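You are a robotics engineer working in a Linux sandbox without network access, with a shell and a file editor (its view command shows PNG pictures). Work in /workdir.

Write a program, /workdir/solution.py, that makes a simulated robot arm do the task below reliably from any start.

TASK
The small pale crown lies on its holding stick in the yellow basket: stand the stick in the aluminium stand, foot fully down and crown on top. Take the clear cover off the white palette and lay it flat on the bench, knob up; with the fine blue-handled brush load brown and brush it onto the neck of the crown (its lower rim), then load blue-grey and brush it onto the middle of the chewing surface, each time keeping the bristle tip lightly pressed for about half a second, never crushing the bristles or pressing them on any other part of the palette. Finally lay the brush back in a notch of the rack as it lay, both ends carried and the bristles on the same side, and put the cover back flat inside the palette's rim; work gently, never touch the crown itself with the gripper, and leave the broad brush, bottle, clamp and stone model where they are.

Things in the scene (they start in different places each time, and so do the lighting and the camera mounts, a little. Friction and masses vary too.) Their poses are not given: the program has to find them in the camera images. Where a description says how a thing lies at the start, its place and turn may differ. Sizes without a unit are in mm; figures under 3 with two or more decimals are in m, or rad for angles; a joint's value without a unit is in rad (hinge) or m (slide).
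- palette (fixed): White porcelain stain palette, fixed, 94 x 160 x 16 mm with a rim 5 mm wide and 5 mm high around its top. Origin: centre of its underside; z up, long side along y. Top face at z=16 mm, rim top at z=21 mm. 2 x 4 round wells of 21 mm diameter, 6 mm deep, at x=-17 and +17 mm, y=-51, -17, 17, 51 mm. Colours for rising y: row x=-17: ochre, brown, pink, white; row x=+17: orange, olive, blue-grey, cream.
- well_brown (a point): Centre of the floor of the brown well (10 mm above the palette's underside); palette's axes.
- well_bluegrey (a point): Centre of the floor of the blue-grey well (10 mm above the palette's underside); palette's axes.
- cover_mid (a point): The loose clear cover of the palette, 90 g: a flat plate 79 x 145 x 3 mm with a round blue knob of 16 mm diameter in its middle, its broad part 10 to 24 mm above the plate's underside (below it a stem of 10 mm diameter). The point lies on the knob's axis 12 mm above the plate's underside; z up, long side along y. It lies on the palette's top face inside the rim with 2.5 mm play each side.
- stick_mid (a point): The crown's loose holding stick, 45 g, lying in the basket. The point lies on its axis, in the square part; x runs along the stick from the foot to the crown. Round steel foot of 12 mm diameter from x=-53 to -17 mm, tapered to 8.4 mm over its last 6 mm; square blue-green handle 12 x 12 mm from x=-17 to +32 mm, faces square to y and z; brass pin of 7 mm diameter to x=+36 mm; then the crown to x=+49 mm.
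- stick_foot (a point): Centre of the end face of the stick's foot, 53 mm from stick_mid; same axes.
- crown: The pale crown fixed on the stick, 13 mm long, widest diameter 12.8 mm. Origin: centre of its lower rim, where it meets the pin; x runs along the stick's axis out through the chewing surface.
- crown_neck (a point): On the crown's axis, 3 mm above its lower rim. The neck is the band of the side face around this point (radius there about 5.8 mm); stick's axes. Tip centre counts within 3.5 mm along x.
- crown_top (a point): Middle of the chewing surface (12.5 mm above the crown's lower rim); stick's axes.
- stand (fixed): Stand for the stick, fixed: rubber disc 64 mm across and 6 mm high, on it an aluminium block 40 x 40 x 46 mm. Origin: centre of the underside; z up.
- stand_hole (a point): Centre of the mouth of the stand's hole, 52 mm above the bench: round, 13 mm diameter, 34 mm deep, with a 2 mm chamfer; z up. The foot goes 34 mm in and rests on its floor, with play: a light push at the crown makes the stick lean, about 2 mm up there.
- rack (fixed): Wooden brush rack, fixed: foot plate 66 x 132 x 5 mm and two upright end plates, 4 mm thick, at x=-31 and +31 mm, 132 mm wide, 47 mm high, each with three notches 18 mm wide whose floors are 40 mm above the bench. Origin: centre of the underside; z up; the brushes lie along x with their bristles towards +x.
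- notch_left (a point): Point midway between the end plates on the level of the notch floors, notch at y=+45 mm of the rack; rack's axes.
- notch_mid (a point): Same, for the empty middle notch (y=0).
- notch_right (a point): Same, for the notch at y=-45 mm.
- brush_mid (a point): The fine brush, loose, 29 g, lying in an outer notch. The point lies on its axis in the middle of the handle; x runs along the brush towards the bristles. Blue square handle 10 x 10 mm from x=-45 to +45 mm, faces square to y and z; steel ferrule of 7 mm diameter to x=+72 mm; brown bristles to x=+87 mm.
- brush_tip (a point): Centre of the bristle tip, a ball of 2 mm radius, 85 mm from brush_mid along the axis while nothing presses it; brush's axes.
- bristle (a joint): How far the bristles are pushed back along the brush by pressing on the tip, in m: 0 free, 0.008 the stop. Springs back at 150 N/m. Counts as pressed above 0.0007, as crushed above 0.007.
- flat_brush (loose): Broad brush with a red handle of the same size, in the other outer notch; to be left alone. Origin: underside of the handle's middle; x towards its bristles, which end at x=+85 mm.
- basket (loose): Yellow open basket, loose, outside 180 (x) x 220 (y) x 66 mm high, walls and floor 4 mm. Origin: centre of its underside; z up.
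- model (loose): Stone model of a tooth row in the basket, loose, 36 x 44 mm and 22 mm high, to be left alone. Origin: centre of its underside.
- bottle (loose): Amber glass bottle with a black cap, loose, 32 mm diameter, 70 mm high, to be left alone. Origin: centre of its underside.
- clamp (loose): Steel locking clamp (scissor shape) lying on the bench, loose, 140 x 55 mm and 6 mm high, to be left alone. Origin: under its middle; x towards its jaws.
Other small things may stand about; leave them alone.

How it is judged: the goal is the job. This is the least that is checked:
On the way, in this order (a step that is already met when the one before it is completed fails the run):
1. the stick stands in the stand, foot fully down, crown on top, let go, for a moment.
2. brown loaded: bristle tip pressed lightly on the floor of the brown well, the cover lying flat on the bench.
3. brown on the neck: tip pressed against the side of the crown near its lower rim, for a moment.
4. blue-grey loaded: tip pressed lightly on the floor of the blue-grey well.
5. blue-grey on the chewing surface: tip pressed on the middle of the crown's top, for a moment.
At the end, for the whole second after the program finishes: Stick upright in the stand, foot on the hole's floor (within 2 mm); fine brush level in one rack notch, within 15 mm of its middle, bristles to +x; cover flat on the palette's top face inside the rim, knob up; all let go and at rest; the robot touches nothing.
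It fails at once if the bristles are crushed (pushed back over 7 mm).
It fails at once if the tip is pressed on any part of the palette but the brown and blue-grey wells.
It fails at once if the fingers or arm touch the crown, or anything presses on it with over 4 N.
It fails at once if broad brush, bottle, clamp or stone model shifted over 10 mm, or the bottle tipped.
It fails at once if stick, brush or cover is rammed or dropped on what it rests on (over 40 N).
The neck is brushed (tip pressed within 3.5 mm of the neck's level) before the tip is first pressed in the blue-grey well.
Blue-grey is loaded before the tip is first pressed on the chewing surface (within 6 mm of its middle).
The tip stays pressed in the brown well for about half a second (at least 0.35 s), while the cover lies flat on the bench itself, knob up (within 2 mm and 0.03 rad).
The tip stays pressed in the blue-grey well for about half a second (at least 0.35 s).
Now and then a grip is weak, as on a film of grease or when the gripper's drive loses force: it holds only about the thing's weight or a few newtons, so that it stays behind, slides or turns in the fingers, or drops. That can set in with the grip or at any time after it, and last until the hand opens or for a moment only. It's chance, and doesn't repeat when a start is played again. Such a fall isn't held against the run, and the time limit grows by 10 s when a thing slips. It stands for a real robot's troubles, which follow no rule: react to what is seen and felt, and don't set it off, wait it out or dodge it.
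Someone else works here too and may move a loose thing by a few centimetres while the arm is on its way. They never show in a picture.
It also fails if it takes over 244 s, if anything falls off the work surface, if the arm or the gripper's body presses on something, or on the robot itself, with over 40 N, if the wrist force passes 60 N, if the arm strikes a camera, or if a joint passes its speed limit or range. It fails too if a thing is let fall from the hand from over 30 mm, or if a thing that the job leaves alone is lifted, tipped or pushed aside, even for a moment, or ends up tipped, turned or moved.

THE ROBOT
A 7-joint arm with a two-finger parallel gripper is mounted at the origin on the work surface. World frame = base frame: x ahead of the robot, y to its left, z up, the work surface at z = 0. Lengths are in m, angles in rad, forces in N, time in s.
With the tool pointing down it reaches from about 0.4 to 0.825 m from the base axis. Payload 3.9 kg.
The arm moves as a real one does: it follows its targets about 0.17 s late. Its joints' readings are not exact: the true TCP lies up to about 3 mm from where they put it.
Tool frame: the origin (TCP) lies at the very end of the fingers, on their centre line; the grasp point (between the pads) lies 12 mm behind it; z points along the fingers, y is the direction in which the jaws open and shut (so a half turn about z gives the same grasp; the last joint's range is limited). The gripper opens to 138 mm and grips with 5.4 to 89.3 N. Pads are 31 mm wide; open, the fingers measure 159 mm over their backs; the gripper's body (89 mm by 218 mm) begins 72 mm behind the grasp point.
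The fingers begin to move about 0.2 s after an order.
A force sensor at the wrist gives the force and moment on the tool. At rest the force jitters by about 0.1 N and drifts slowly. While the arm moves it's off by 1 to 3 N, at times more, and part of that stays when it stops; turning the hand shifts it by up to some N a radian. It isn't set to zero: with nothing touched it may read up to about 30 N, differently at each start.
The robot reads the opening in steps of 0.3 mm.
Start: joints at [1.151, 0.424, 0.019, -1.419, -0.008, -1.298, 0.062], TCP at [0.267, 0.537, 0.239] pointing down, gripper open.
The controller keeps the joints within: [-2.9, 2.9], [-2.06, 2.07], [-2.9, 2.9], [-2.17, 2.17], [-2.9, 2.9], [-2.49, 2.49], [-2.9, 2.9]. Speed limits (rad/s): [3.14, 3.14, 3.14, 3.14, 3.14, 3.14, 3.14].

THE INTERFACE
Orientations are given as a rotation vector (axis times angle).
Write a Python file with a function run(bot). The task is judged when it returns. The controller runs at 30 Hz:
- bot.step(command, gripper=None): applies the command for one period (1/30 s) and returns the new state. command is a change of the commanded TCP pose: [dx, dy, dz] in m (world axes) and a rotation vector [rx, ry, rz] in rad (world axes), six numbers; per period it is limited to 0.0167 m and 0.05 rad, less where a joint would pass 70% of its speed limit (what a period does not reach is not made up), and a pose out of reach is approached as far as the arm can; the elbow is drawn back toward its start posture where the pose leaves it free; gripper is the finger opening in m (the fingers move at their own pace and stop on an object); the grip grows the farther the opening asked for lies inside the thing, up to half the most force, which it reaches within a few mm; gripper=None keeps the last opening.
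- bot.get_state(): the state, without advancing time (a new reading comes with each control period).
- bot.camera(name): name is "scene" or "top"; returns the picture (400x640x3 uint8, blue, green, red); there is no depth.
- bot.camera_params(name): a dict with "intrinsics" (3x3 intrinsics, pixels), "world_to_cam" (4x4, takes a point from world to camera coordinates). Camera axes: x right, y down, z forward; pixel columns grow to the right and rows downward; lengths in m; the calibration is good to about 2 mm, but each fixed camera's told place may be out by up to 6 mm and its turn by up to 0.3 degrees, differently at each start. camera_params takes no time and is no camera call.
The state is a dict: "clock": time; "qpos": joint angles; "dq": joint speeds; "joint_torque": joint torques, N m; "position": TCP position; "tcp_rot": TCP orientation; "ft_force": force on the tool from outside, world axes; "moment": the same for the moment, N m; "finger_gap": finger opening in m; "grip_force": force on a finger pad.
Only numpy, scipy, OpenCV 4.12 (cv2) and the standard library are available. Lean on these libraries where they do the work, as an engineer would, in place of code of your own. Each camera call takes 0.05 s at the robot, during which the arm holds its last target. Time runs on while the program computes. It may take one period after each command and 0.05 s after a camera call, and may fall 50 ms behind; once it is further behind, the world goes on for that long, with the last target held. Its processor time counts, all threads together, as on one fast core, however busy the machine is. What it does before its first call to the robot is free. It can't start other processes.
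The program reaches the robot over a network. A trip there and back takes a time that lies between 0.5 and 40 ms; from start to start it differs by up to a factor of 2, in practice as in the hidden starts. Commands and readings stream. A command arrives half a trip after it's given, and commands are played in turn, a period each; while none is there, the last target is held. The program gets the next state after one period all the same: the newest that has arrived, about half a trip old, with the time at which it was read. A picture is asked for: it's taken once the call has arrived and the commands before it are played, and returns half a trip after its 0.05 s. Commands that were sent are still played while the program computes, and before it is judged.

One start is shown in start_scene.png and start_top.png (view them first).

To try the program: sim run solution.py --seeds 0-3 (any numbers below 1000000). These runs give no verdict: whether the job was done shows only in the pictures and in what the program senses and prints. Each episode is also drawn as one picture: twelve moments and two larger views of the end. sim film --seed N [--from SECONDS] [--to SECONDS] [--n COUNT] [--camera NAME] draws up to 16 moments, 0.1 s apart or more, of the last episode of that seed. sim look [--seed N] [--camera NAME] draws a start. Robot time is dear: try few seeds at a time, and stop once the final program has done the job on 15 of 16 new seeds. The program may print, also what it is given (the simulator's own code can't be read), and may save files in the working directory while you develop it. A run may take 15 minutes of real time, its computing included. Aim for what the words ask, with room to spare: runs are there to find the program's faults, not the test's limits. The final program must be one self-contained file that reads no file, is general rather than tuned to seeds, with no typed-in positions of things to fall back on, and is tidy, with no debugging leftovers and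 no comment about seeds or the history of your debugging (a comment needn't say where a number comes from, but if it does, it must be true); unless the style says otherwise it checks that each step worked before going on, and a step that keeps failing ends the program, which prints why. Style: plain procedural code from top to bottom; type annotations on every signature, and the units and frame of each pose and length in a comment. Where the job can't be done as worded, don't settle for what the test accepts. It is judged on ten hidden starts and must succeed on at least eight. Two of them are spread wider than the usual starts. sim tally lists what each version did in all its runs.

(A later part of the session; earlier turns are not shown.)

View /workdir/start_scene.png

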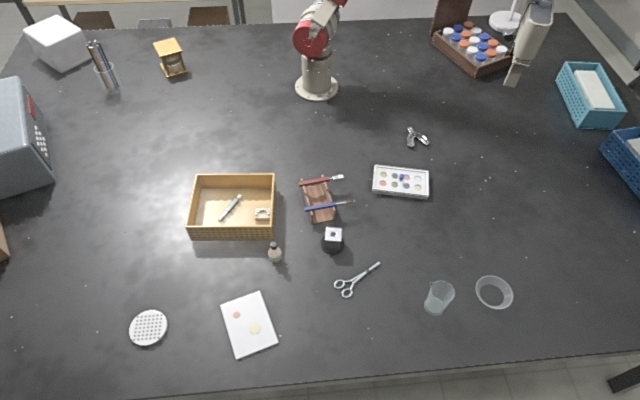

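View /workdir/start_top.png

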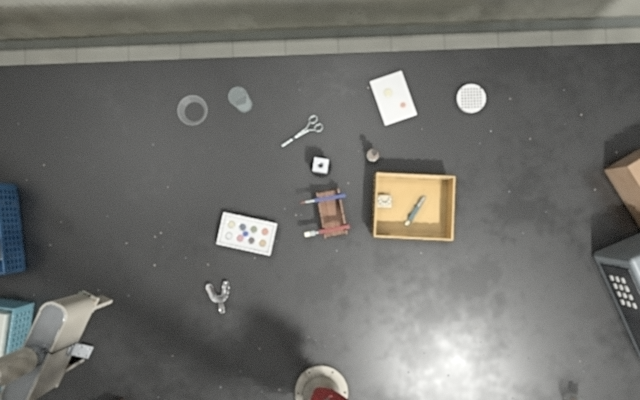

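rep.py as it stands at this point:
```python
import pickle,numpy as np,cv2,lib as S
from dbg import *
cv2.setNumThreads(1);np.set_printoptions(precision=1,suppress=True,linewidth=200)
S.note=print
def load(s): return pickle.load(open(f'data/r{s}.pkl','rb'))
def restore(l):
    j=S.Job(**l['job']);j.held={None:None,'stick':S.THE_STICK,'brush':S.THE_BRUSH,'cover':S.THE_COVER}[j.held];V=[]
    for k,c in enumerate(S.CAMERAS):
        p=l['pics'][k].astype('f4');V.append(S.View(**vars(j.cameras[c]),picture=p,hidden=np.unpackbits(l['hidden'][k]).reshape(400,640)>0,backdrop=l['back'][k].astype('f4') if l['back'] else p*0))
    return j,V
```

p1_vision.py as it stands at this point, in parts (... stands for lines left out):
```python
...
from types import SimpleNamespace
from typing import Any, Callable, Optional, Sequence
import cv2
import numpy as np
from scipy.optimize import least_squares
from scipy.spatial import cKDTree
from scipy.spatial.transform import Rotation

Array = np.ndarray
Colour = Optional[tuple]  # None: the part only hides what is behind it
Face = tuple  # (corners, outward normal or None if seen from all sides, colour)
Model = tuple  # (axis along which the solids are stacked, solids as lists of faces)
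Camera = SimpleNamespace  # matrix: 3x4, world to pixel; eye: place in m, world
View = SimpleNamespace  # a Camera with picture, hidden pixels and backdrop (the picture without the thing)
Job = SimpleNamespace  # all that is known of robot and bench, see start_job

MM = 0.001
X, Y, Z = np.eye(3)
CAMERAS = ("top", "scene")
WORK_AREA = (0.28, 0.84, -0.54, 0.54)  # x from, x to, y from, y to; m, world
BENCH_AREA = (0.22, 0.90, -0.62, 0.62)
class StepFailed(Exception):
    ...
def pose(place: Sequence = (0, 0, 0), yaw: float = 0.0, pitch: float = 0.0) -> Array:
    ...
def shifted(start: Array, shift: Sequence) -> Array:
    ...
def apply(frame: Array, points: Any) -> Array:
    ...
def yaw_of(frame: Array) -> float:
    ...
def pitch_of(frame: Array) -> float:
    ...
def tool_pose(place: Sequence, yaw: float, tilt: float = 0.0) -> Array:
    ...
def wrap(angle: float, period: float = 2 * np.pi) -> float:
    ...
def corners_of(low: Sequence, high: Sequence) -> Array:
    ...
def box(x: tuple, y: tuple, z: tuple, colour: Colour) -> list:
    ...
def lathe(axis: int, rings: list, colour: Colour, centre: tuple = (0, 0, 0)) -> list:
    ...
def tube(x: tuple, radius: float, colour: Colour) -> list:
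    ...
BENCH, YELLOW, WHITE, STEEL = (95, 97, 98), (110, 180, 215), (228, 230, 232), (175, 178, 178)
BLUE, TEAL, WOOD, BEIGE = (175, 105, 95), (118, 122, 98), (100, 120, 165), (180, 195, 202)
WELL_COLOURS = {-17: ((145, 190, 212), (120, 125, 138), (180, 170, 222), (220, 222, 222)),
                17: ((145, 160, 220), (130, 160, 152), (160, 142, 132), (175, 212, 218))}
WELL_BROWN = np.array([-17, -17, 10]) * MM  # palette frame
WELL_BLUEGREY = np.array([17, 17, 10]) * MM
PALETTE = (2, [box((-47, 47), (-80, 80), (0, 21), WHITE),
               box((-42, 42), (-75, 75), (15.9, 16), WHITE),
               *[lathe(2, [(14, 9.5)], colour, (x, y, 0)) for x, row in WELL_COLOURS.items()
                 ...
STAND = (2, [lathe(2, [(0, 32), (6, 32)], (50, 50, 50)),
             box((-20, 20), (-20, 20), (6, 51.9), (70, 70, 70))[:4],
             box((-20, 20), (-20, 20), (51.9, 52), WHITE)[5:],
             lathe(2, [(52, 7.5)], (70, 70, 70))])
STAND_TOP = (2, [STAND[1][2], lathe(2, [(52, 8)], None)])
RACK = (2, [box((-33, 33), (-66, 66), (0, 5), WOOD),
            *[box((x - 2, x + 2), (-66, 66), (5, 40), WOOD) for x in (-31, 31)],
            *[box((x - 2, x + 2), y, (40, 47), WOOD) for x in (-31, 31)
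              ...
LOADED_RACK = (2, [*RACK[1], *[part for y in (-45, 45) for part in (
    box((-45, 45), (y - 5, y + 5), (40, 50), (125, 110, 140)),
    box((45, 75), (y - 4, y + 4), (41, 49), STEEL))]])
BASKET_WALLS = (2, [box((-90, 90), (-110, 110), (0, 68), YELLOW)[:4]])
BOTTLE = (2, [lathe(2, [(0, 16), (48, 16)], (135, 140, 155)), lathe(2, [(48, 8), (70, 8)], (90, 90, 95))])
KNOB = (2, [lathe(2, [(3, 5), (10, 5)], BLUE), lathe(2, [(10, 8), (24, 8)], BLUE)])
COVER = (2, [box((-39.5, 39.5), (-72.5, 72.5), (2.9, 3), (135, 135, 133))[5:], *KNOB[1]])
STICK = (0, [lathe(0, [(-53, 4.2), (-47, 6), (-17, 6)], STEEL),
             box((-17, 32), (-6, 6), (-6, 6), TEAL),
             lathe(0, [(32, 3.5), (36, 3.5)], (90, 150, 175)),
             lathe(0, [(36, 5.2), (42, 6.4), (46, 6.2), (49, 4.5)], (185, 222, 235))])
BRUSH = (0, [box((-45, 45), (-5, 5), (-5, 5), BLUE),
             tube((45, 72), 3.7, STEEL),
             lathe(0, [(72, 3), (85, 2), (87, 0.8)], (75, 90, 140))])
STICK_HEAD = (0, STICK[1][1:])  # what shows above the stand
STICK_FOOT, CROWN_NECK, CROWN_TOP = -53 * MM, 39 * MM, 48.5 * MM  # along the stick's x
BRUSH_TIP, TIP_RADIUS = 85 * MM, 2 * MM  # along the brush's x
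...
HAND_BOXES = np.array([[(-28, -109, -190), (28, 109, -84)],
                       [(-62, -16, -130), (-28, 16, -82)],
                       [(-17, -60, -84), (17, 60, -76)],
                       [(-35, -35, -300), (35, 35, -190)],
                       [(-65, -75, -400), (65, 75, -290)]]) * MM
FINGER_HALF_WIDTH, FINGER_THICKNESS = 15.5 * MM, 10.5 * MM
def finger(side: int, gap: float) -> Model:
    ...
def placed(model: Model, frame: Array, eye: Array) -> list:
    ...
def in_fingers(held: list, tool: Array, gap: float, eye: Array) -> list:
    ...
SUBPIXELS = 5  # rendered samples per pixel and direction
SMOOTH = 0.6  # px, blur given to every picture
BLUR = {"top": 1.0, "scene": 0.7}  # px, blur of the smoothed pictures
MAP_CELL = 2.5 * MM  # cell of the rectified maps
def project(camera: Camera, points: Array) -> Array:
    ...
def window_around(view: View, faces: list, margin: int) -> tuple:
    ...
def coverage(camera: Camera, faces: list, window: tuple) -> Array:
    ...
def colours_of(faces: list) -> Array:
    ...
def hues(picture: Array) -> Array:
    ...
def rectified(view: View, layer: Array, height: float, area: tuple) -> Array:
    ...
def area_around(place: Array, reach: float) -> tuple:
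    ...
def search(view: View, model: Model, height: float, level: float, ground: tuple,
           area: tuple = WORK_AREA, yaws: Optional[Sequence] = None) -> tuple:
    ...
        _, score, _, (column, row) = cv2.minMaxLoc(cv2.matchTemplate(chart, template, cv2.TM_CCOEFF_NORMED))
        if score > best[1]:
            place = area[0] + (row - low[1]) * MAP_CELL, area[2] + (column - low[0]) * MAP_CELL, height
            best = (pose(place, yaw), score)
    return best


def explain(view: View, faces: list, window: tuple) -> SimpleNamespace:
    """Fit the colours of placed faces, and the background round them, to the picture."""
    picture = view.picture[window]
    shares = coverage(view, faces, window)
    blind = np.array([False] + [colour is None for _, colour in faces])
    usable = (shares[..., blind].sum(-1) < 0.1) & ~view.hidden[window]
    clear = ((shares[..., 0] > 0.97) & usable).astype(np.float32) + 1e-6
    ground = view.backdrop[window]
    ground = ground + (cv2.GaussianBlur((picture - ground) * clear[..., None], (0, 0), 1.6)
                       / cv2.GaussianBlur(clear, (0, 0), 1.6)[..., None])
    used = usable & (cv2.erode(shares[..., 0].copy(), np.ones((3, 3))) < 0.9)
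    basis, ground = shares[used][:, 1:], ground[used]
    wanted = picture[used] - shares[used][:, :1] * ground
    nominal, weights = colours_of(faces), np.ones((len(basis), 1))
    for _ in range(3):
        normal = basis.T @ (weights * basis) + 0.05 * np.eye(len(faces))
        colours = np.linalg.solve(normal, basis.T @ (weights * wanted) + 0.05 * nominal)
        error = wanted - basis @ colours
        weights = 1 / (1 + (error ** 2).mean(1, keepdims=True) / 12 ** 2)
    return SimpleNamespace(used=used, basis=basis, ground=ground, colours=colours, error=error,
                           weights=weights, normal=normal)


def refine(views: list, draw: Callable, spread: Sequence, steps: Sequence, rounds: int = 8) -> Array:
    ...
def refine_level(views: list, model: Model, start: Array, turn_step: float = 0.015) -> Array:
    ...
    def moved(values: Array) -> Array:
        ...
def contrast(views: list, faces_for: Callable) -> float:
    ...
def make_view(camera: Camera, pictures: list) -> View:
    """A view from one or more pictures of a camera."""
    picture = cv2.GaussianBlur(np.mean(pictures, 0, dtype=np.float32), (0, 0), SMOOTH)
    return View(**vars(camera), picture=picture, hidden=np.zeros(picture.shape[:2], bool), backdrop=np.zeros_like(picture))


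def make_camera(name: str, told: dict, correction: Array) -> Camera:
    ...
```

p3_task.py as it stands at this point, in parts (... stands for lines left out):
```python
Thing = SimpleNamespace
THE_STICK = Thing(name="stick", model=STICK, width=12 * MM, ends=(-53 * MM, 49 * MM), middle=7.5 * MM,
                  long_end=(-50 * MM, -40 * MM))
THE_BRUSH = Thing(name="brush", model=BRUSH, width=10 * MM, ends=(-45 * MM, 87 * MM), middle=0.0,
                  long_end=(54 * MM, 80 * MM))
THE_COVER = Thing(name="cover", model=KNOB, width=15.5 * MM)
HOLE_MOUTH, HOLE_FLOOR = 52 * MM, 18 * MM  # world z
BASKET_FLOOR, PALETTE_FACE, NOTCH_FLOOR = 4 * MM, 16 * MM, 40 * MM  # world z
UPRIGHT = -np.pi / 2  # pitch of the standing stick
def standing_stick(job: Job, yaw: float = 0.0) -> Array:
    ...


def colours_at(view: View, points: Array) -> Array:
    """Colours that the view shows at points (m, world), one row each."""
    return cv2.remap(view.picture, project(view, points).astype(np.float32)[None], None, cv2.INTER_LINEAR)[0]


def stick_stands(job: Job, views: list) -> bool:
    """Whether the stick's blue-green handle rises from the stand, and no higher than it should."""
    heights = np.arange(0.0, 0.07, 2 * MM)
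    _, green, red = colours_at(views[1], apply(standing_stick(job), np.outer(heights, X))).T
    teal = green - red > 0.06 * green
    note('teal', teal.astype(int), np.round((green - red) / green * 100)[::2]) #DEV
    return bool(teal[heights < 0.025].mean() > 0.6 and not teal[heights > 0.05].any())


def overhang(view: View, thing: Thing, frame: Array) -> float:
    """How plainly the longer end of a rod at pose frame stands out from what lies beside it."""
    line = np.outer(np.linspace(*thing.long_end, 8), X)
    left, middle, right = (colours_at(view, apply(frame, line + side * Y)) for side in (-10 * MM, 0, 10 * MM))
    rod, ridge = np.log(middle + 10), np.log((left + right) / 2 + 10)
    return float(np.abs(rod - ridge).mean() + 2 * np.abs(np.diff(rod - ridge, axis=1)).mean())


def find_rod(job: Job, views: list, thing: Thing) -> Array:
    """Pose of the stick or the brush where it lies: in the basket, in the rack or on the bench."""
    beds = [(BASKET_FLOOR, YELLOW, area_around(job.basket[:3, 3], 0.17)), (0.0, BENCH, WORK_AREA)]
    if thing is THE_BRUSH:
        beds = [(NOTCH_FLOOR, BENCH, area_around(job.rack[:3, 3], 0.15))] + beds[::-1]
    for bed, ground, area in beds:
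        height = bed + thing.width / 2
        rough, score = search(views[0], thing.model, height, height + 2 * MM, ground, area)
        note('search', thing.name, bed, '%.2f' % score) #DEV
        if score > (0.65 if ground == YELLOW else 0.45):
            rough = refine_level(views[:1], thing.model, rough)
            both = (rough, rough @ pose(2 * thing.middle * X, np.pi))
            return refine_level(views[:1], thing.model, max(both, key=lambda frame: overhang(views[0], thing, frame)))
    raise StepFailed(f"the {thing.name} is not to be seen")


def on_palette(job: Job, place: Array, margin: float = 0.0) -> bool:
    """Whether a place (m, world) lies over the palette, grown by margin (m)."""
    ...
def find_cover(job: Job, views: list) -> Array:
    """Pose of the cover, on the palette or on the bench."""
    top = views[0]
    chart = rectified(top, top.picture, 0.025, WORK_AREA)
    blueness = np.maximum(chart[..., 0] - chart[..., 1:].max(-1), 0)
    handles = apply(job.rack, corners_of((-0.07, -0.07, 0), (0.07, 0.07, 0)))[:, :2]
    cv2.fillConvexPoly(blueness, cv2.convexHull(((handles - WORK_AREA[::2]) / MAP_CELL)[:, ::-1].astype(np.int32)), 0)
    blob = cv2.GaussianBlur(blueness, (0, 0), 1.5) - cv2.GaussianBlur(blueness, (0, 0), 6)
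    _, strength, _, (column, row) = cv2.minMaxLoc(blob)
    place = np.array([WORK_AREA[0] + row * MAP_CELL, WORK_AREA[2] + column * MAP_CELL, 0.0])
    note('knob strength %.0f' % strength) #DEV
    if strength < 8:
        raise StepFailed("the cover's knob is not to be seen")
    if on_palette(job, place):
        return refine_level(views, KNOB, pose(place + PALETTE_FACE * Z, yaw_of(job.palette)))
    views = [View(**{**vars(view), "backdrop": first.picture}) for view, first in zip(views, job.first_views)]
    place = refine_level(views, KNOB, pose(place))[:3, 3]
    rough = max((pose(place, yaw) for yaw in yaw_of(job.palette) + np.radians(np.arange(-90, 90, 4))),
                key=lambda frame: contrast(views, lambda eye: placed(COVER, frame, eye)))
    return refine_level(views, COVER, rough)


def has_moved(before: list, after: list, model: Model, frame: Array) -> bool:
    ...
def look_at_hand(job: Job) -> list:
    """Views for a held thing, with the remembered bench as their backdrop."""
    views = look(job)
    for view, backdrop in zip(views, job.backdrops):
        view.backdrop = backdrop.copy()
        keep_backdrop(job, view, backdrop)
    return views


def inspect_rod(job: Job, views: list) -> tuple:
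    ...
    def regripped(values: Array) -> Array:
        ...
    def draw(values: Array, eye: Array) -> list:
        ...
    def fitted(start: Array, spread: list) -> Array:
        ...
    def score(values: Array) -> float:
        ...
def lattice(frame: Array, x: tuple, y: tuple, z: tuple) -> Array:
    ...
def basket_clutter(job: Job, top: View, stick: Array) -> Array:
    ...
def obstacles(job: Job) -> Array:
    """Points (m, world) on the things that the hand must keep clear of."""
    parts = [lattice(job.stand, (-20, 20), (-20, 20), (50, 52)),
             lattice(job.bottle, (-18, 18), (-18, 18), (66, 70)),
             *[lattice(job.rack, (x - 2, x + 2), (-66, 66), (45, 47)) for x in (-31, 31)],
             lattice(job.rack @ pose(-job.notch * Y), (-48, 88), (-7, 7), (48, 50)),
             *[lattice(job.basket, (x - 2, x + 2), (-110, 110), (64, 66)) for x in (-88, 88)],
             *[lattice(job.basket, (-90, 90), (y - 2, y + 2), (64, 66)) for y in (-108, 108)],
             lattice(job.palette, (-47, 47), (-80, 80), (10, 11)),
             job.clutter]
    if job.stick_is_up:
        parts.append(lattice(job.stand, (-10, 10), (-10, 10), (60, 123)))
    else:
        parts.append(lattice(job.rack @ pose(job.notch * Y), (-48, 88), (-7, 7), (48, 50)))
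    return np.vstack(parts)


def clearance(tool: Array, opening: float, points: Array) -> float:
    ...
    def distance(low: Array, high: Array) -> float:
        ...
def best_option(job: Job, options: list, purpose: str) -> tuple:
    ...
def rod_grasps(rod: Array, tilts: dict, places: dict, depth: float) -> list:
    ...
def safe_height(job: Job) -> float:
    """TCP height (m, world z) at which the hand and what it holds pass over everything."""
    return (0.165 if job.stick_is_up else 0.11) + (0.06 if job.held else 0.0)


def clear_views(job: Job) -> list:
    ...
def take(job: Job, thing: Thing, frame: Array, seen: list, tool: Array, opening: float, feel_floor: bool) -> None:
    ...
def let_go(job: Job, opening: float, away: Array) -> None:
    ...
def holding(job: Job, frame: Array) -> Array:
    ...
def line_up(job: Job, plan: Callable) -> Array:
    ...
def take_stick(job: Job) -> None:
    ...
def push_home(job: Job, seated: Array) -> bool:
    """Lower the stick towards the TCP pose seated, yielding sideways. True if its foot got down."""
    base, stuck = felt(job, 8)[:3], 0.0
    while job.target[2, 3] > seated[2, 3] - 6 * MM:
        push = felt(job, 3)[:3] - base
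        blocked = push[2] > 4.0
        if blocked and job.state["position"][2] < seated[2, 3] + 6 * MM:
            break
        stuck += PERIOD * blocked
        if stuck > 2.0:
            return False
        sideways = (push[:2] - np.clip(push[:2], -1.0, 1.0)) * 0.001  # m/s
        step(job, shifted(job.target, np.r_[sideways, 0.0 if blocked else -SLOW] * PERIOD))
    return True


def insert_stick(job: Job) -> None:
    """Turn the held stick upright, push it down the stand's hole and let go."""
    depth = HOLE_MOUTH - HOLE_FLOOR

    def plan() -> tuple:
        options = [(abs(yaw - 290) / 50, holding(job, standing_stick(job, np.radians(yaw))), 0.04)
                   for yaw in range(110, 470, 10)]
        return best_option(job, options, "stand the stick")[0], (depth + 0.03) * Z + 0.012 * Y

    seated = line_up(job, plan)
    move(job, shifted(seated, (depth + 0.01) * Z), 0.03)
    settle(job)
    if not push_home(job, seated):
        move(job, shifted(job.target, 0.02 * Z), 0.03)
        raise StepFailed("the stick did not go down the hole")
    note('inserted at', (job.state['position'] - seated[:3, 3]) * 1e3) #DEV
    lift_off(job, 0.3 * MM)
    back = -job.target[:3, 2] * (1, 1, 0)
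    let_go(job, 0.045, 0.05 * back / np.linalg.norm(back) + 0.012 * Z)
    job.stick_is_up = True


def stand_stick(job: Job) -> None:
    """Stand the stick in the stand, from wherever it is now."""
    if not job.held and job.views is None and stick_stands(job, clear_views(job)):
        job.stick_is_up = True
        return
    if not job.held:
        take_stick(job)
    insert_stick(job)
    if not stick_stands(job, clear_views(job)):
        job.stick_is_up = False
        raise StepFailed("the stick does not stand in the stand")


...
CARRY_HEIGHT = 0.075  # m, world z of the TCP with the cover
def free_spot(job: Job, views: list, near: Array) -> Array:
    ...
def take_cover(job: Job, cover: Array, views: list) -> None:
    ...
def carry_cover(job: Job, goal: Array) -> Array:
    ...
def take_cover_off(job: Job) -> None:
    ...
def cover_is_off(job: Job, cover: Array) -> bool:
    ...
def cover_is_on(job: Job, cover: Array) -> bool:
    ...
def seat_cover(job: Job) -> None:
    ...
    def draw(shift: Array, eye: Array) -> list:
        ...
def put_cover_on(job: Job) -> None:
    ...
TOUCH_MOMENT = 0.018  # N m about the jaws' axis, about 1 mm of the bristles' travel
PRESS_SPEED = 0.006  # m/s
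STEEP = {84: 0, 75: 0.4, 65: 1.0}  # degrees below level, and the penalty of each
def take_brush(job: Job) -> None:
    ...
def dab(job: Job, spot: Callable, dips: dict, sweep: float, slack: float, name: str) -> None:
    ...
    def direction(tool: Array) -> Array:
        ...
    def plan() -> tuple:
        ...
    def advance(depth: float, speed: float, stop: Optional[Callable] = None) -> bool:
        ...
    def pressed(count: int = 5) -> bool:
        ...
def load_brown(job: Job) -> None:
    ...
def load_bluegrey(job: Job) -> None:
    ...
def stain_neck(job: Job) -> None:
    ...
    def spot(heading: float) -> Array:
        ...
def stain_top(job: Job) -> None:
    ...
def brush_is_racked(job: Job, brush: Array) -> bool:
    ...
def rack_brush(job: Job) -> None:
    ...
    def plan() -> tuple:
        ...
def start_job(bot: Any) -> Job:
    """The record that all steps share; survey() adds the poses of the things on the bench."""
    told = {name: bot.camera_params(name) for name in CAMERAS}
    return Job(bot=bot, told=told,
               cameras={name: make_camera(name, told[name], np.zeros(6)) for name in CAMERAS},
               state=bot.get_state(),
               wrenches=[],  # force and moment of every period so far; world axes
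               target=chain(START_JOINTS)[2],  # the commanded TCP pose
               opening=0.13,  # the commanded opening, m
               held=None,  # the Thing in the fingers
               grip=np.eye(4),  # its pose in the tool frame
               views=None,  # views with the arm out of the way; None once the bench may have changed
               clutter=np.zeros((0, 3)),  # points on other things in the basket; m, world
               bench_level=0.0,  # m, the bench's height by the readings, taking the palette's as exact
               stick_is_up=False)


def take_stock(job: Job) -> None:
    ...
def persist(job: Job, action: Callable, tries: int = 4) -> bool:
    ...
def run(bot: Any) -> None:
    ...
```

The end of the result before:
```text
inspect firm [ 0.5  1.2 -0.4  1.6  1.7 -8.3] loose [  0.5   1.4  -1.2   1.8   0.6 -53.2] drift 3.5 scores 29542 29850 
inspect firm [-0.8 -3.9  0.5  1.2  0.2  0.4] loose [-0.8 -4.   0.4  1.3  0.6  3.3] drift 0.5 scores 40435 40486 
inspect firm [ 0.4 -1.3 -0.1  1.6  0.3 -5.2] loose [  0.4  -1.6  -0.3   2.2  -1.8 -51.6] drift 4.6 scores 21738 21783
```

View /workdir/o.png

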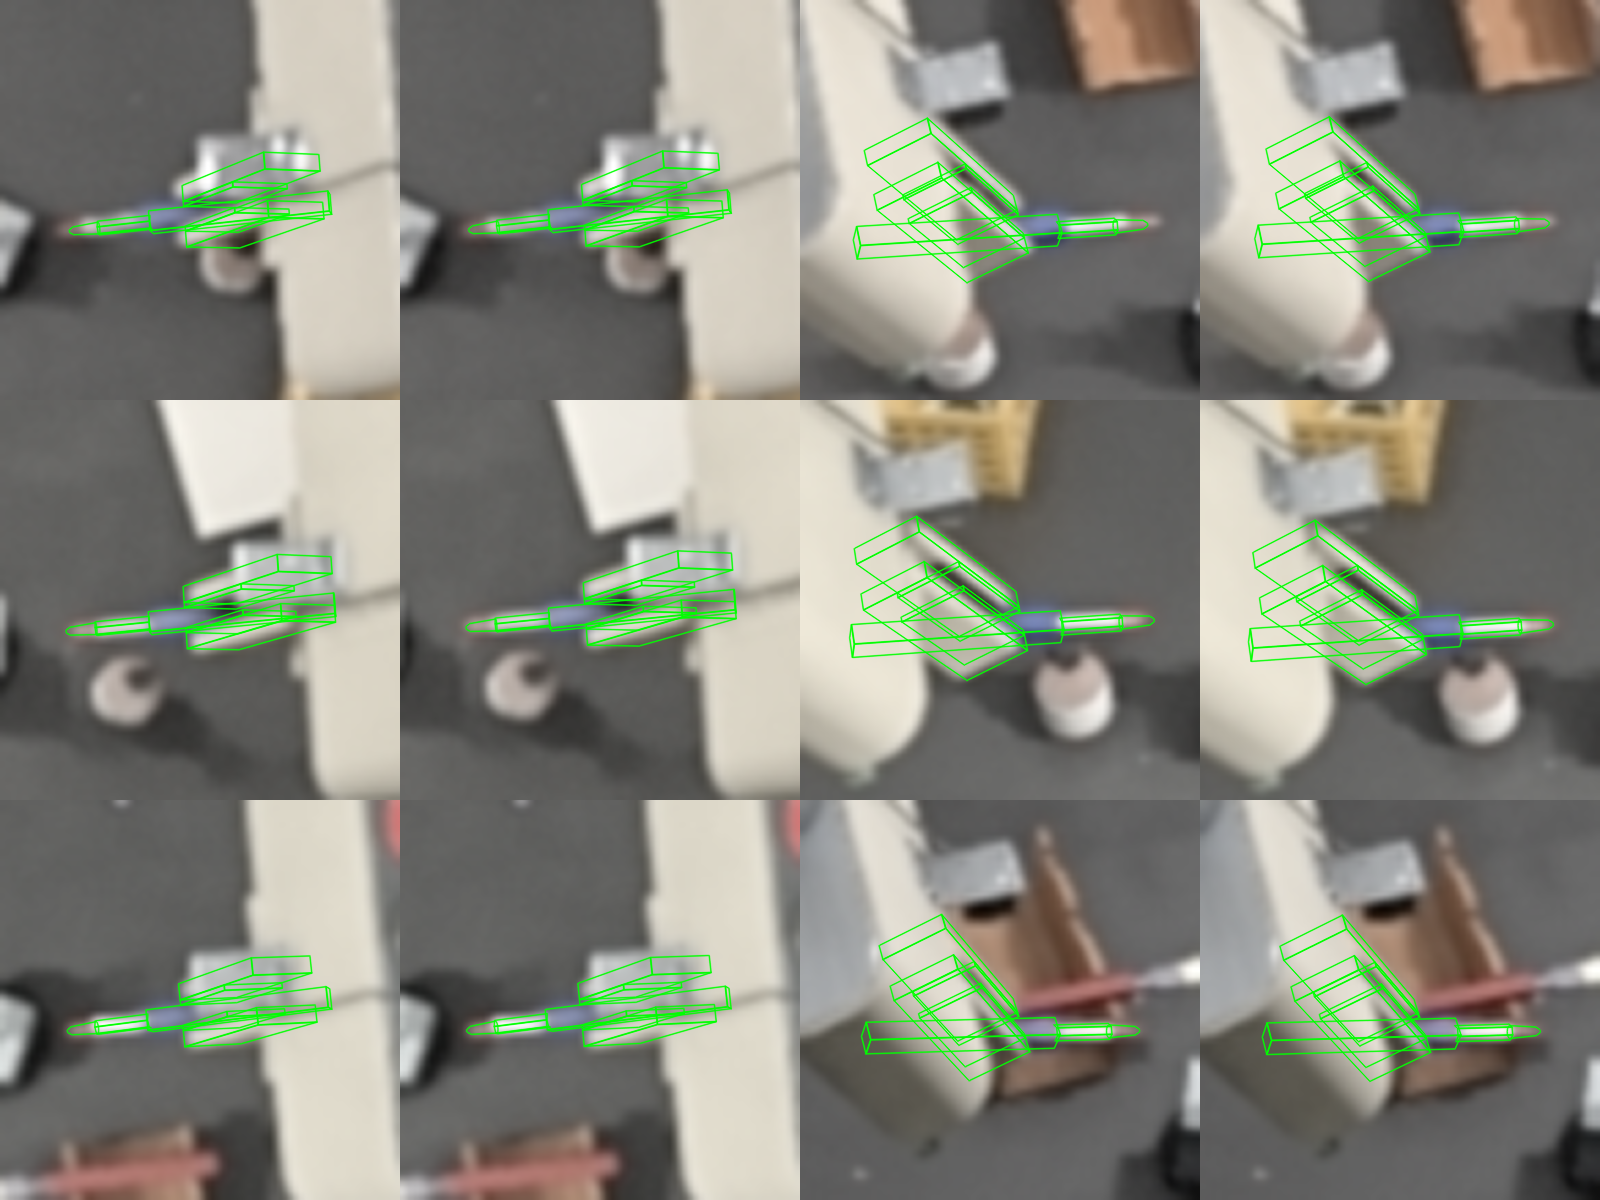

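```bash
cd /workdir; cat > t7.py <<'E'
from rep import *
ims=[]
for s,t in((2,40.6),(2,86),(2,128.7),(3,41.9),(3,87.4),(3,130.6),(5,38.5),(4,38.5)):
    l=min(load(s)['looks'],key=lambda l:abs(l['t']-t));j,V=restore(l)
    for v in V:
        f=S.placed(S.STAND_TOP,j.stand,v.eye)+S.placed((0,S.STICK[1][1::2]),S.standing_stick(j,np.radians(290)),v.eye);ims.append(overlay(S,v,f,400,17))
grid('o.png',ims,4)
E
OMP_NUM_THREADS=1 python3 t7.py
```

View /workdir/o.png

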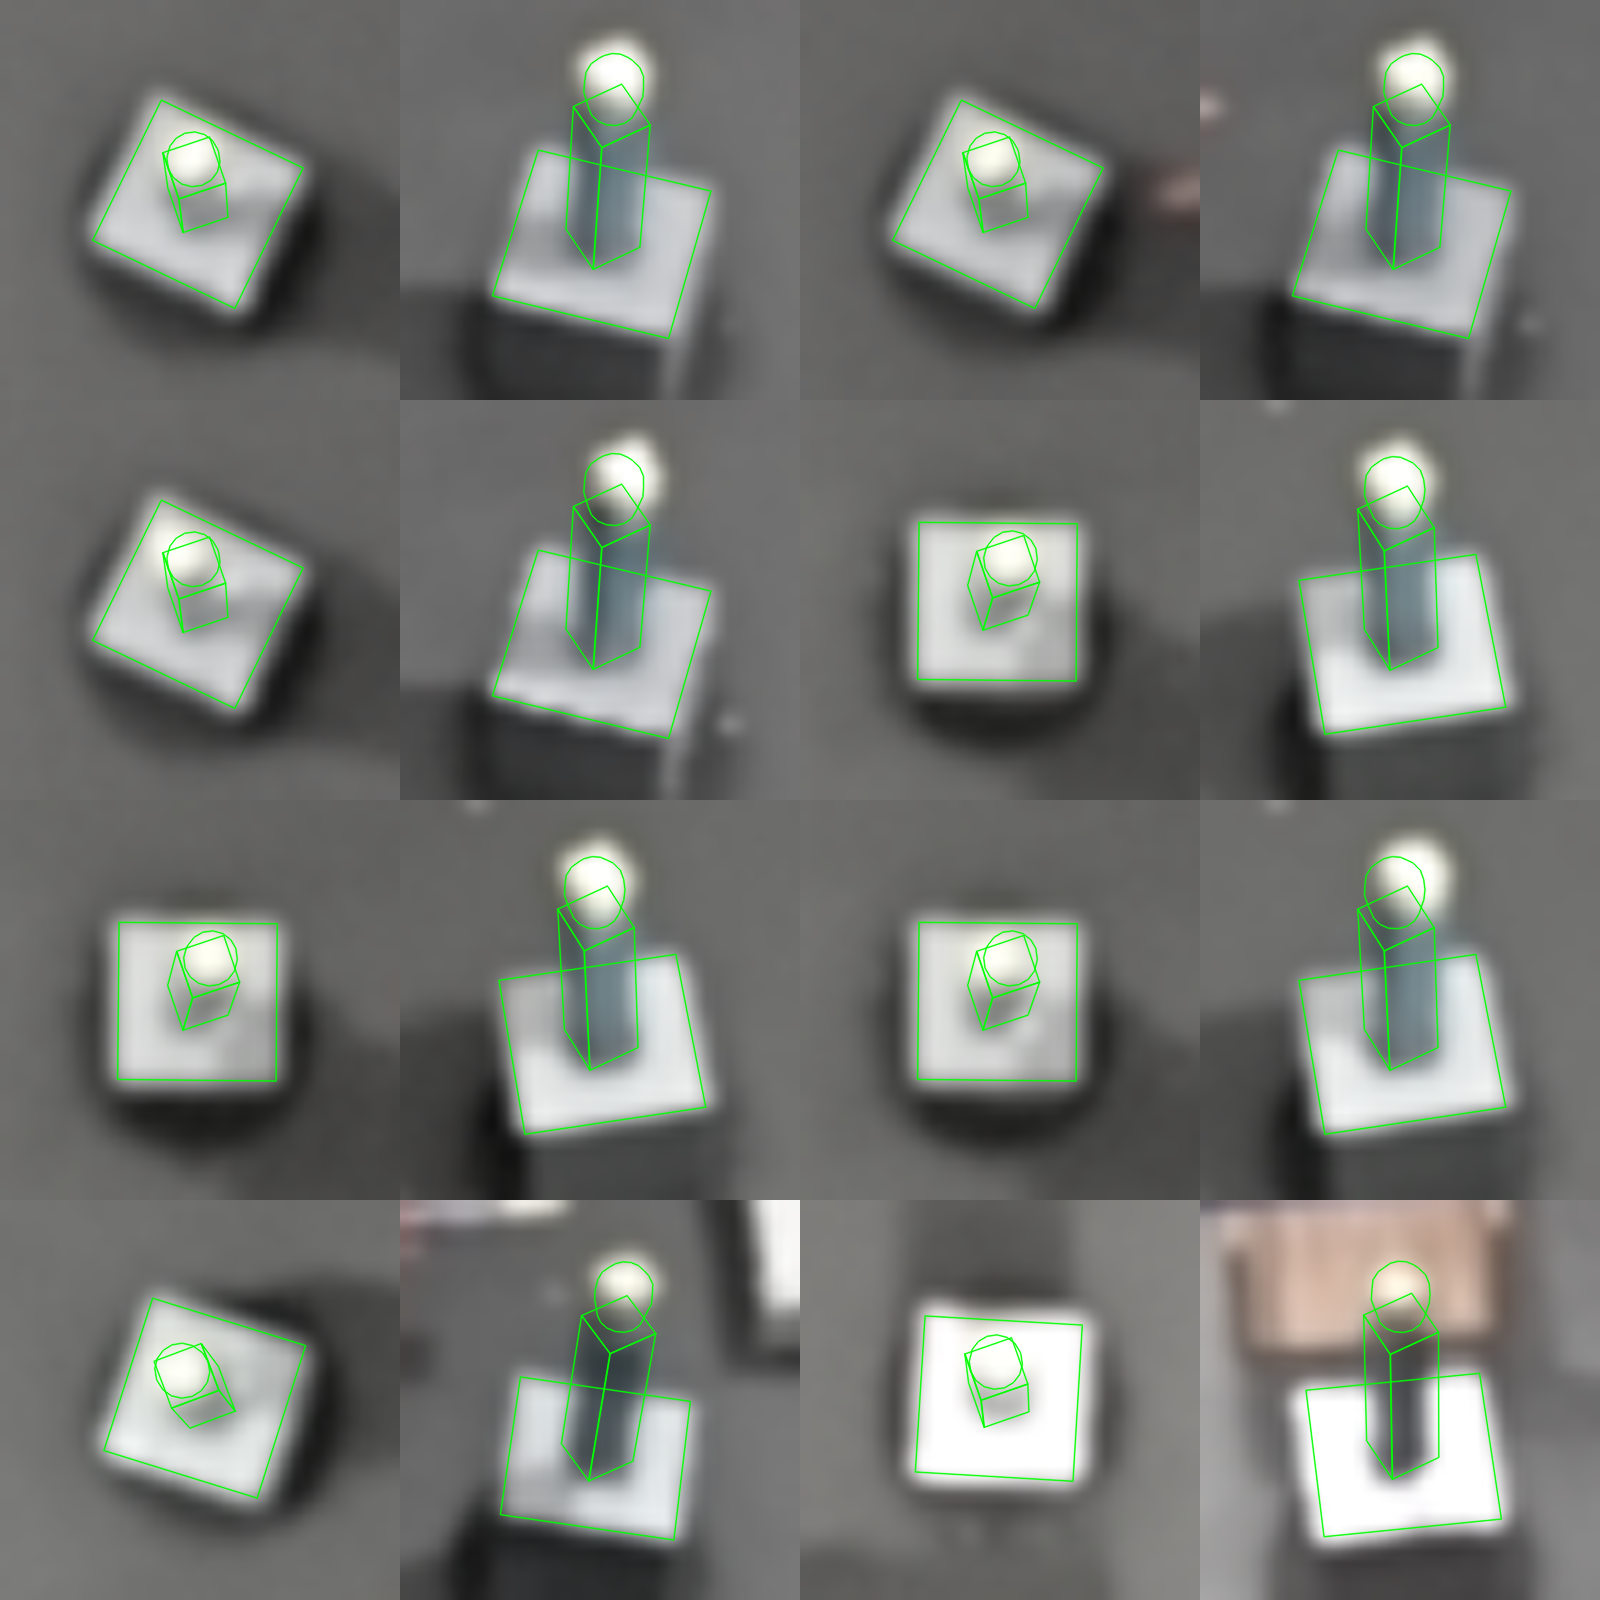

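```bash
cd /workdir; python3 - <<'E'
s=open('p1_vision.py').read()
a=s.index('    clear = ((shares[..., 0] > 0.97)');b=s.index('    used = usable &')
s=s[:a]+'''    if view.backdrop is None:
        ground = filled_in(picture, (shares[..., 0] > 0.97) & usable, 1.6)
    else:
        ground = view.backdrop[window]
'''+s[b:]
s=s.replace("backdrop=np.zeros_like(picture))","backdrop=None)")
s=s.replace("View = SimpleNamespace  # a Camera with picture, hidden pixels and backdrop (the picture without the thing)","View = SimpleNamespace  # a Camera with picture, hidden pixels and, if known, the backdrop behind a thing")
s=s.replace('''def explain(''','''def filled_in(picture: Array, known: Array, reach: float) -> Array:
    """The picture as its known pixels suggest it, averaged over about reach (px)."""
    weight = known.astype(np.float32) + 1e-6
    return (cv2.GaussianBlur(picture * weight[..., None], (0, 0), reach)
            / cv2.GaussianBlur(weight, (0, 0), reach)[..., None])


def against(view: View, earlier: Array, covered: list, centre: Array) -> View:
    """The view with an earlier picture as its backdrop, shaded like the present one round centre (m, world).

    The placed faces in covered are known not to show the backdrop.
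    """
    window = window_around(view, [(corners_of(centre - 0.1, centre + 0.1), WHITE)], 0)
    known = ~view.hidden[window] & (coverage(view, covered, window)[..., 0] > 0.97)
    change = np.log((view.picture[window] + 20) / (earlier[window] + 20))
    change = np.where(known[..., None], change, filled_in(change, known, 5))
    shade = cv2.medianBlur(np.clip(128 + 100 * change, 0, 255).astype(np.uint8), 11)
    backdrop = earlier.copy()
    backdrop[window] = (earlier[window] + 20) * np.exp((shade.astype(np.float32) - 127.5) / 100) - 20
    return View(**{**vars(view), "backdrop": backdrop})


def explain(''')
open('p1_vision.py','w').write(s)

s=open('p3_task.py').read()
a=s.index('def stick_stands');b=s.index('def overhang')
s=s[:a]+'''def stick_stands(job: Job, views: list) -> bool:
    """Whether the scene camera shows the stick over the stand, its crown no higher than it should be."""
    heights = np.arange(-0.01, 0.08, 2 * MM)
    line = apply(standing_stick(job), np.outer(heights, X))
    change = np.abs(colours_at(views[1], line) - colours_at(job.first_views[1], line)).max(1)
    note('stands', change[::2].astype(int)) #DEV
    return bool(np.median(change[heights < 0.01]) > 20 and change[(heights > 0.03) & (heights < 0.05)].max() > 15
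                and np.median(change[heights > 0.066]) < 20)


def find_lean(job: Job, views: list) -> Array:
    """How far (m, world) the crown of the standing stick lies beside the stand's axis."""
    straight = standing_stick(job, job.stick_yaw)
    foot = apply(straight, STICK_FOOT * X)
    length = CROWN_TOP - STICK_FOOT

    def draw(values: Array, eye: Array) -> list:
        turn = pose(foot + values[2] * Z)
        turn[:3, :3] = Rotation.from_rotvec(np.cross(Z, values) / length).as_matrix()
        return placed(STICK_HEAD, turn @ pose(-foot) @ straight, eye)

    views = [against(view, first.picture, draw(np.zeros(3), view.eye), foot)
             for view, first in zip(views, job.first_views)]
    lean = refine(views, draw, (1.2 * MM, 1.2 * MM, 3 * MM), [0.8 * MM] * 3) 
    note('lean', lean * 1e3) #DEV
    lean *= (1, 1, 0)
    return lean * min(1.0, 3 * MM / max(np.linalg.norm(lean), MM))


'''+s[b:]
s=s.replace('''    views = look(job)
    for view, backdrop in zip(views, job.backdrops):
        view.backdrop = backdrop.copy()
        keep_backdrop(job, view, backdrop)
    return views
''','''    return behind_hand(job, look(job))


def behind_hand(job: Job, views: list) -> list:
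    """The views with the remembered bench as their backdrop, which they then bring up to date."""
    tool, result = tcp(job), []
    for view, backdrop in zip(views, job.backdrops):
        hand = in_fingers(placed(job.held.model, tool @ job.grip, view.eye), tool, job.held.width, view.eye)
        result.append(against(view, backdrop, hand, tool[:3, 3]))
        keep_backdrop(job, view, backdrop)
    return result
''')
s=s.replace("return refine_level(views, KNOB, pose(place + PALETTE_FACE * Z, yaw_of(job.palette)))","return pose(refine_level(views, KNOB, pose(place + PALETTE_FACE * Z))[:3, 3], yaw_of(job.palette))")
s=s.replace('''    views = [View(**{**vars(view), "backdrop": first.picture}) for view, first in zip(views, job.first_views)]
    place = refine_level(views, KNOB, pose(place))[:3, 3]
''','''    place = refine_level(views, KNOB, pose(place))[:3, 3]
    views = [View(**{**vars(view), "backdrop": first.picture}) for view, first in zip(views, job.first_views)]
''')
s=s.replace("    job.stick_is_up = True\n\n\ndef stand_stick","    job.stick_is_up, job.stick_yaw = True, yaw_of(job.target)\n\n\ndef stand_stick")
s=s.replace("               stick_is_up=False)","               stick_is_up=False,\n               stick_yaw=0.0)  # rad, how the standing stick is turned")
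s=s.replace("seated[2, 3] + 6 * MM:","seated[2, 3] + 10 * MM:")
open('p3_task.py','w').write(s)
E
cat p1_vision.py p2_arm.py p3_task.py > lib.py
cat > t8.py <<'E'
from rep import *
import sys
from multiprocessing import Pool
def f(s):
    out=[];S.note=lambda *a:out.append(' '.join(map(str,a)))
    D=load(s);rng=np.random.default_rng(1)
    j1,_=restore(D['looks'][-1]);first=[S.View(**vars(j1.cameras[c]),picture=D['looks'][0]['pics'][k].astype('f4')) for k,c in enumerate(S.CAMERAS)]
    for l in D['looks']:
        j,V=restore(l);j.first_views=first;j.stick_yaw=np.radians(290)
        if getattr(j,'stick_is_up',0) and (j.state['position'][1]>.5 or (j.held and j.state['position'][0]>.58)) and 'lean' in sys.argv:
            out.append(f'{s} t={l["t"]:.0f} {j.held and j.held.name}');S.find_lean(j,V)
            if not j.held:S.stick_stands(j,V)
        if j.held and j.held.name!='cover' and 'slip' in sys.argv and not(s=='5' and l['t']>107):
            g=j.grip;out.append(f'{s} t={l["t"]:.0f} {j.held.name}')
            for k in range(3):
                pv=S.apply(np.linalg.inv(g),-.008*S.Z)[0]*S.X;a,sl=((0,0),(rng.choice([-1,1])*rng.uniform(.12,.8),0),(0,rng.choice([-1,1])*rng.uniform(.006,.015)))[k]
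                j.grip=g@S.pose(pv,0,a)@S.pose(-pv+sl*S.X);j.backdrops=[v.backdrop.copy() for v in V]
                r=S.inspect_rod(j,S.behind_hand(j,V));e=np.linalg.inv(g)@j.grip
                if k: o=out.pop();out.append(f'      fake {np.degrees(a):.0f}deg {sl*1e3:.0f}mm -> {r[0]} resid {e[[0,2],3]*1e3} {np.degrees(S.wrap(S.pitch_of(e))):.1f} '+o[o.index('scores'):])
    return '\n'.join(out)
print('\n'.join(Pool(4).map(f,[a for a in sys.argv[1:] if a.isdigit()])))
E
OMP_NUM_THREADS=1 python3 t8.py lean 2 3 4 5 | paste -s -d' ' | sed 's/ \([0-9]* t=\)/\n\1/g'; OMP_NUM_THREADS=1 python3 t8.py slip 2 3 4 5
```

```text
2 t=41 None lean [-0.5  0.7  3.8] stands [ 60 100 109 112 110  94  61  25  19  28  32  49  84 119 138 142 132  95  40   3   6   2   1]
2 t=60 None lean [-0.7  0.7  3.4] stands [ 60 100 108 111 108  92  60  24  19  26  30  46  80 118 138 142 133  98  43   3   7   5   3]
2 t=86 brush lean [-0.3  0.6  3.6]
2 t=108 brush lean [1.  3.6 5.3]
2 t=129 None lean [-0.1  3.4  3.8] stands [ 76 118 127 127 124 108  78  46  24  18  16  13  55  94 122 133 117  73  23   6   7   4   3]
2 t=148 None lean [-0.3  3.7  3.2] stands [ 74 117 125 127 124 109  78  46  24  17  13  19  57  95 123 132 116  72  22   6   8   5   3]
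3 t=42 None lean [-1.1  1.   3. ] stands [ 41  95 118 127 124 103  59  11  31  40  61  90 116 133 140 141 134 102  41   5   5   4   0]
3 t=62 None lean [-1.2  1.   3. ] stands [ 41  95 119 127 123 103  59  11  31  40  61  90 117 133 140 141 134 103  42   5   6   5   2]
3 t=87 brush lean [-1.1  0.9  2.9]
3 t=110 brush lean [-1.5  3.4  2. ]
3 t=131 None lean [-1.5  4.3  3.3] stands [ 40  97 123 133 131 113  72  28  11   8   7  27  55  83 106 121 122  88  33   2   6   4   1]
3 t=150 None lean [-1.8  4.4  2.9] stands [ 40  97 123 134 132 112  71  27  10   7   8  27  55  83 107 121 122  89  34   3   5   3   0]
4 t=39 None lean [-0.5 -2.2  3.3] stands [136 166 173 175 168 125  72  42  41  63  93  86  42  38  56  45  22   4   4   4   3   3   4]
5 t=38 None lean [-0.4  0.1  3.3] stands [ 76 121 143 143 117  78  51  43  36  24  15   5  41 102 135 138 102  45   7   5   4   2   1]
5 t=58 None lean [-0.3  0.   3.6] stands [ 77 121 143 143 117  77  50  44  39  26  20   7  37 101 136 138 104  46   7   3   2   1   0]
5 t=85 brush lean [-0.7  0.4  2.8]
5 t=106 brush lean [0.8 2.6 4.5]
5 t=109 brush lean [1.1 2.9 5.6]
5 t=116 brush lean [0.8 3.1 5.3]
5 t=125 brush lean [1.2 2.8 5.9]
5 t=132 brush lean [0.7 3.  5.1]
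2 t=28 stick
inspect firm [-1.  -0.  -0.8  2.2  0.9  5.5] loose [-0.9 -0.5 -0.9  2.5  3.7 71.7] drift 6.5 scores 105848 106455 
      fake 19deg 0mm -> True resid [2.6 4.3] 4.8 scores 96090 105102 SLIPPED
      fake 0deg 11mm -> True resid [2.8 3.7] 3.9 scores 105344 106408 SLIPPED
2 t=75 brush
inspect firm [-1.   1.8  0.   2.1 -0.3 -9.3] loose [ -0.9   2.1   0.6   3.4  -0.4 -22.9] drift 1.6 scores 46811 47002 
      fake 38deg 0mm -> True resid [ 4.  -0.1] -1.0 scores 37965 46270 SLIPPED
      fake 0deg -10mm -> True resid [ 3.2 -0.5] -1.2 scores 45635 47012 SLIPPED
2 t=86 brush
inspect firm [ 0.5  1.2 -0.3  1.7  1.6 -8.7] loose [  0.6   1.2  -0.7   2.    0.4 -52.7] drift 3.5 scores 29217 29566 
      fake -26deg 0mm -> True resid [1.6 0.3] -3.2 scores 21452 28044 SLIPPED
      fake 0deg 11mm -> True resid [2. 0.] -3.0 scores 28926 29673 SLIPPED
2 t=99 brush
inspect firm [ 0.3  1.4  1.   1.6 -1.4 -7. ] loose [  0.3   1.9   1.5   2.5  -1.9 -24.2] drift 1.7 scores 44695 45018 
      fake -11deg 0mm -> True resid [ 2.8 -1.8] -1.9 scores 41603 44569 SLIPPED
      fake 0deg 14mm -> True resid [ 2.6 -1.9] -1.6 scores 43130 44772 SLIPPED
2 t=108 brush
inspect firm [ 0.3 -0.1  0.6  3.5  0.7  5.1] loose [ 0.4 -0.   0.8  4.5  0.3 16.8] drift 1.6 scores 45631 45687 
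      fake -32deg 0mm -> True resid [4.5 0.4] 1.0 scores 37846 45426 SLIPPED
      fake 0deg 14mm -> False resid [13.6 -0. ] 0.0 scores 44919 45510 
2 t=119 brush
inspect firm [ 0.4 -2.1  0.   2.6  1.2 -3.4] loose [  0.3  -2.   -0.5   3.1   1.2 -19.4] drift 1.4 scores 29666 29755 
      fake -39deg 0mm -> True resid [2.9 0.8] -1.4 scores 22901 28241 SLIPPED
      fake 0deg 13mm -> True resid [3.3 0.9] -1.1 scores 28397 29708 SLIPPED
3 t=29 stick
inspect firm [-1.   1.1  0.   2.2 -1.  -0. ] loose [-1.   1.1 -0.1  2.5 -1.  -2.9] drift 0.4 scores 131022 130944 
      fake 19deg 0mm -> True resid [ 2.2 -1.1] -0.3 scores 121183 128496 SLIPPED
      fake 0deg 11mm -> False resid [10.9  0. ] 0.0 scores 130688 131217 
3 t=76 brush
inspect firm [ 0.2  0.8 -0.6  1.   0.3 -4.8] loose [  0.2   1.   -0.3   1.4   0.3 -11.4] drift 0.6 scores 35393 35596 
      fake 38deg 0mm -> True resid [1.1 0.7] -1.7 scores 28797 34045 SLIPPED
      fake 0deg -10mm -> True resid [1.  0.4] -0.8 scores 34481 35655 SLIPPED
3 t=87 brush
inspect firm [-0.9 -4.   0.2  1.5  0.  -1.4] loose [-1.2 -4.1 -0.8  1.4  1.   6.6] drift 1.4 scores 40796 40749 
      fake -26deg 0mm -> True resid [2.3 0.4] 0.6 scores 32201 39181 SLIPPED
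      fake 0deg 11mm -> True resid [ 1.6 -0.2] -0.3 scores 38561 40613 SLIPPED
3 t=100 brush
inspect firm [-0.   0.4 -1.   1.4  0.2 -1.1] loose [-0.4  0.6 -1.6  1.5  0.4 -2.2] drift 0.3 scores 45380 45401 
      fake -11deg 0mm -> True resid [1.5 2. ] -2.3 scores 41643 44225 SLIPPED
      fake 0deg 14mm -> True resid [1.9 0.4] -0.1 scores 43321 44968 SLIPPED
3 t=110 brush
inspect firm [-0.5  1.9  0.7  3.2  0.  -1.4] loose [-0.5  1.6  0.5  3.6  0.3  2. ] drift 0.6 scores 37409 37236 
      fake -32deg 0mm -> True resid [ 3.9 -0. ] 0.0 scores 28867 36421 SLIPPED
      fake 0deg 14mm -> True resid [3.7 0.1] 0.1 scores 35818 37080 SLIPPED
3 t=121 brush
inspect firm [-0.3 -1.9  0.6  1.8  0.5 -1.4] loose [-0.1 -2.1  0.7  2.   1.5 10. ] drift 1.6 scores 22527 22560 
      fake -39deg 0mm -> True resid [ 2.8 -2.1] -2.0 scores 13295 20034 SLIPPED
      fake 0deg 13mm -> True resid [2.3 0.9] 0.0 scores 20424 22490 SLIPPED
4 t=26 stick
inspect firm [-1.9  0.2 -1.5  0.2 -0.4  6.6] loose [-2.1  1.  -1.1 -0.2 -1.4 17.9] drift 1.5 scores 81438 81395 
      fake 19deg 0mm -> True resid [ 0.  -2.4] 1.4 scores 72578 79746 SLIPPED
      fake 0deg 11mm -> True resid [ 0.  -0.2] 0.8 scores 80161 81208 SLIPPED
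5 t=27 stick
inspect firm [ 0.6 -0.6 -1.9  1.5  0.4  1.8] loose [ 0.6 -0.5 -2.1  2.   0.5 10. ] drift 0.7 scores 113973 114069 
      fake 19deg 0mm -> True resid [1.9 2.8] 3.7 scores 108361 113549 SLIPPED
      fake 0deg 11mm -> True resid [2.  0.6] 0.5 scores 111694 113940 SLIPPED
5 t=73 brush
inspect firm [-0.3  1.2 -1.2  1.9 -0.6 -6.1] loose [ -0.4   1.3  -1.1   2.8  -0.5 -19.7] drift 1.6 scores 40917 41019 
      fake 38deg 0mm -> True resid [2.8 0. ] -1.8 scores 33499 40232 SLIPPED
      fake 0deg -10mm -> True resid [ 2.6 -0.6] -1.1 scores 39251 40522 SLIPPED
5 t=85 brush
inspect firm [ 0.4 -1.  -0.3  1.4  0.4 -6.5] loose [  0.4  -1.3  -0.6   1.9  -1.8 -56.6] drift 4.9 scores 20823 21231 SLIPPED
      fake -26deg 0mm -> True resid [ 2.  -1.6] -2.6 scores 13150 19277 SLIPPED
      fake 0deg 11mm -> True resid [ 2.7 -2.2] -3.2 scores 19052 20979 SLIPPED
5 t=98 brush
inspect firm [ 0.   0.8 -0.4  1.6 -0.5 -0.6] loose [ 0.8  0.8  0.7  3.9  0.2 -8. ] drift 2.7 scores 48423 48802 
      fake -11deg 0mm -> True resid [4.7 0.6] -1.0 scores 43946 47987 SLIPPED
      fake 0deg 14mm -> True resid [4.1 0.3] -0.4 scores 47746 49084 SLIPPED
5 t=106 brush
inspect firm [ 0.2  1.4 -1.5  2.8 -0.4  1.5] loose [ 0.1  1.5 -1.4  3.5 -0.5  3.5] drift 0.7 scores 52150 51983 
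      fake -32deg 0mm -> True resid [ 3.5 -0.3] -0.4 scores 36516 49466 SLIPPED
      fake 0deg 14mm -> True resid [ 3.6 -0.6] 0.1 scores 51149 52721 SLIPPED
```

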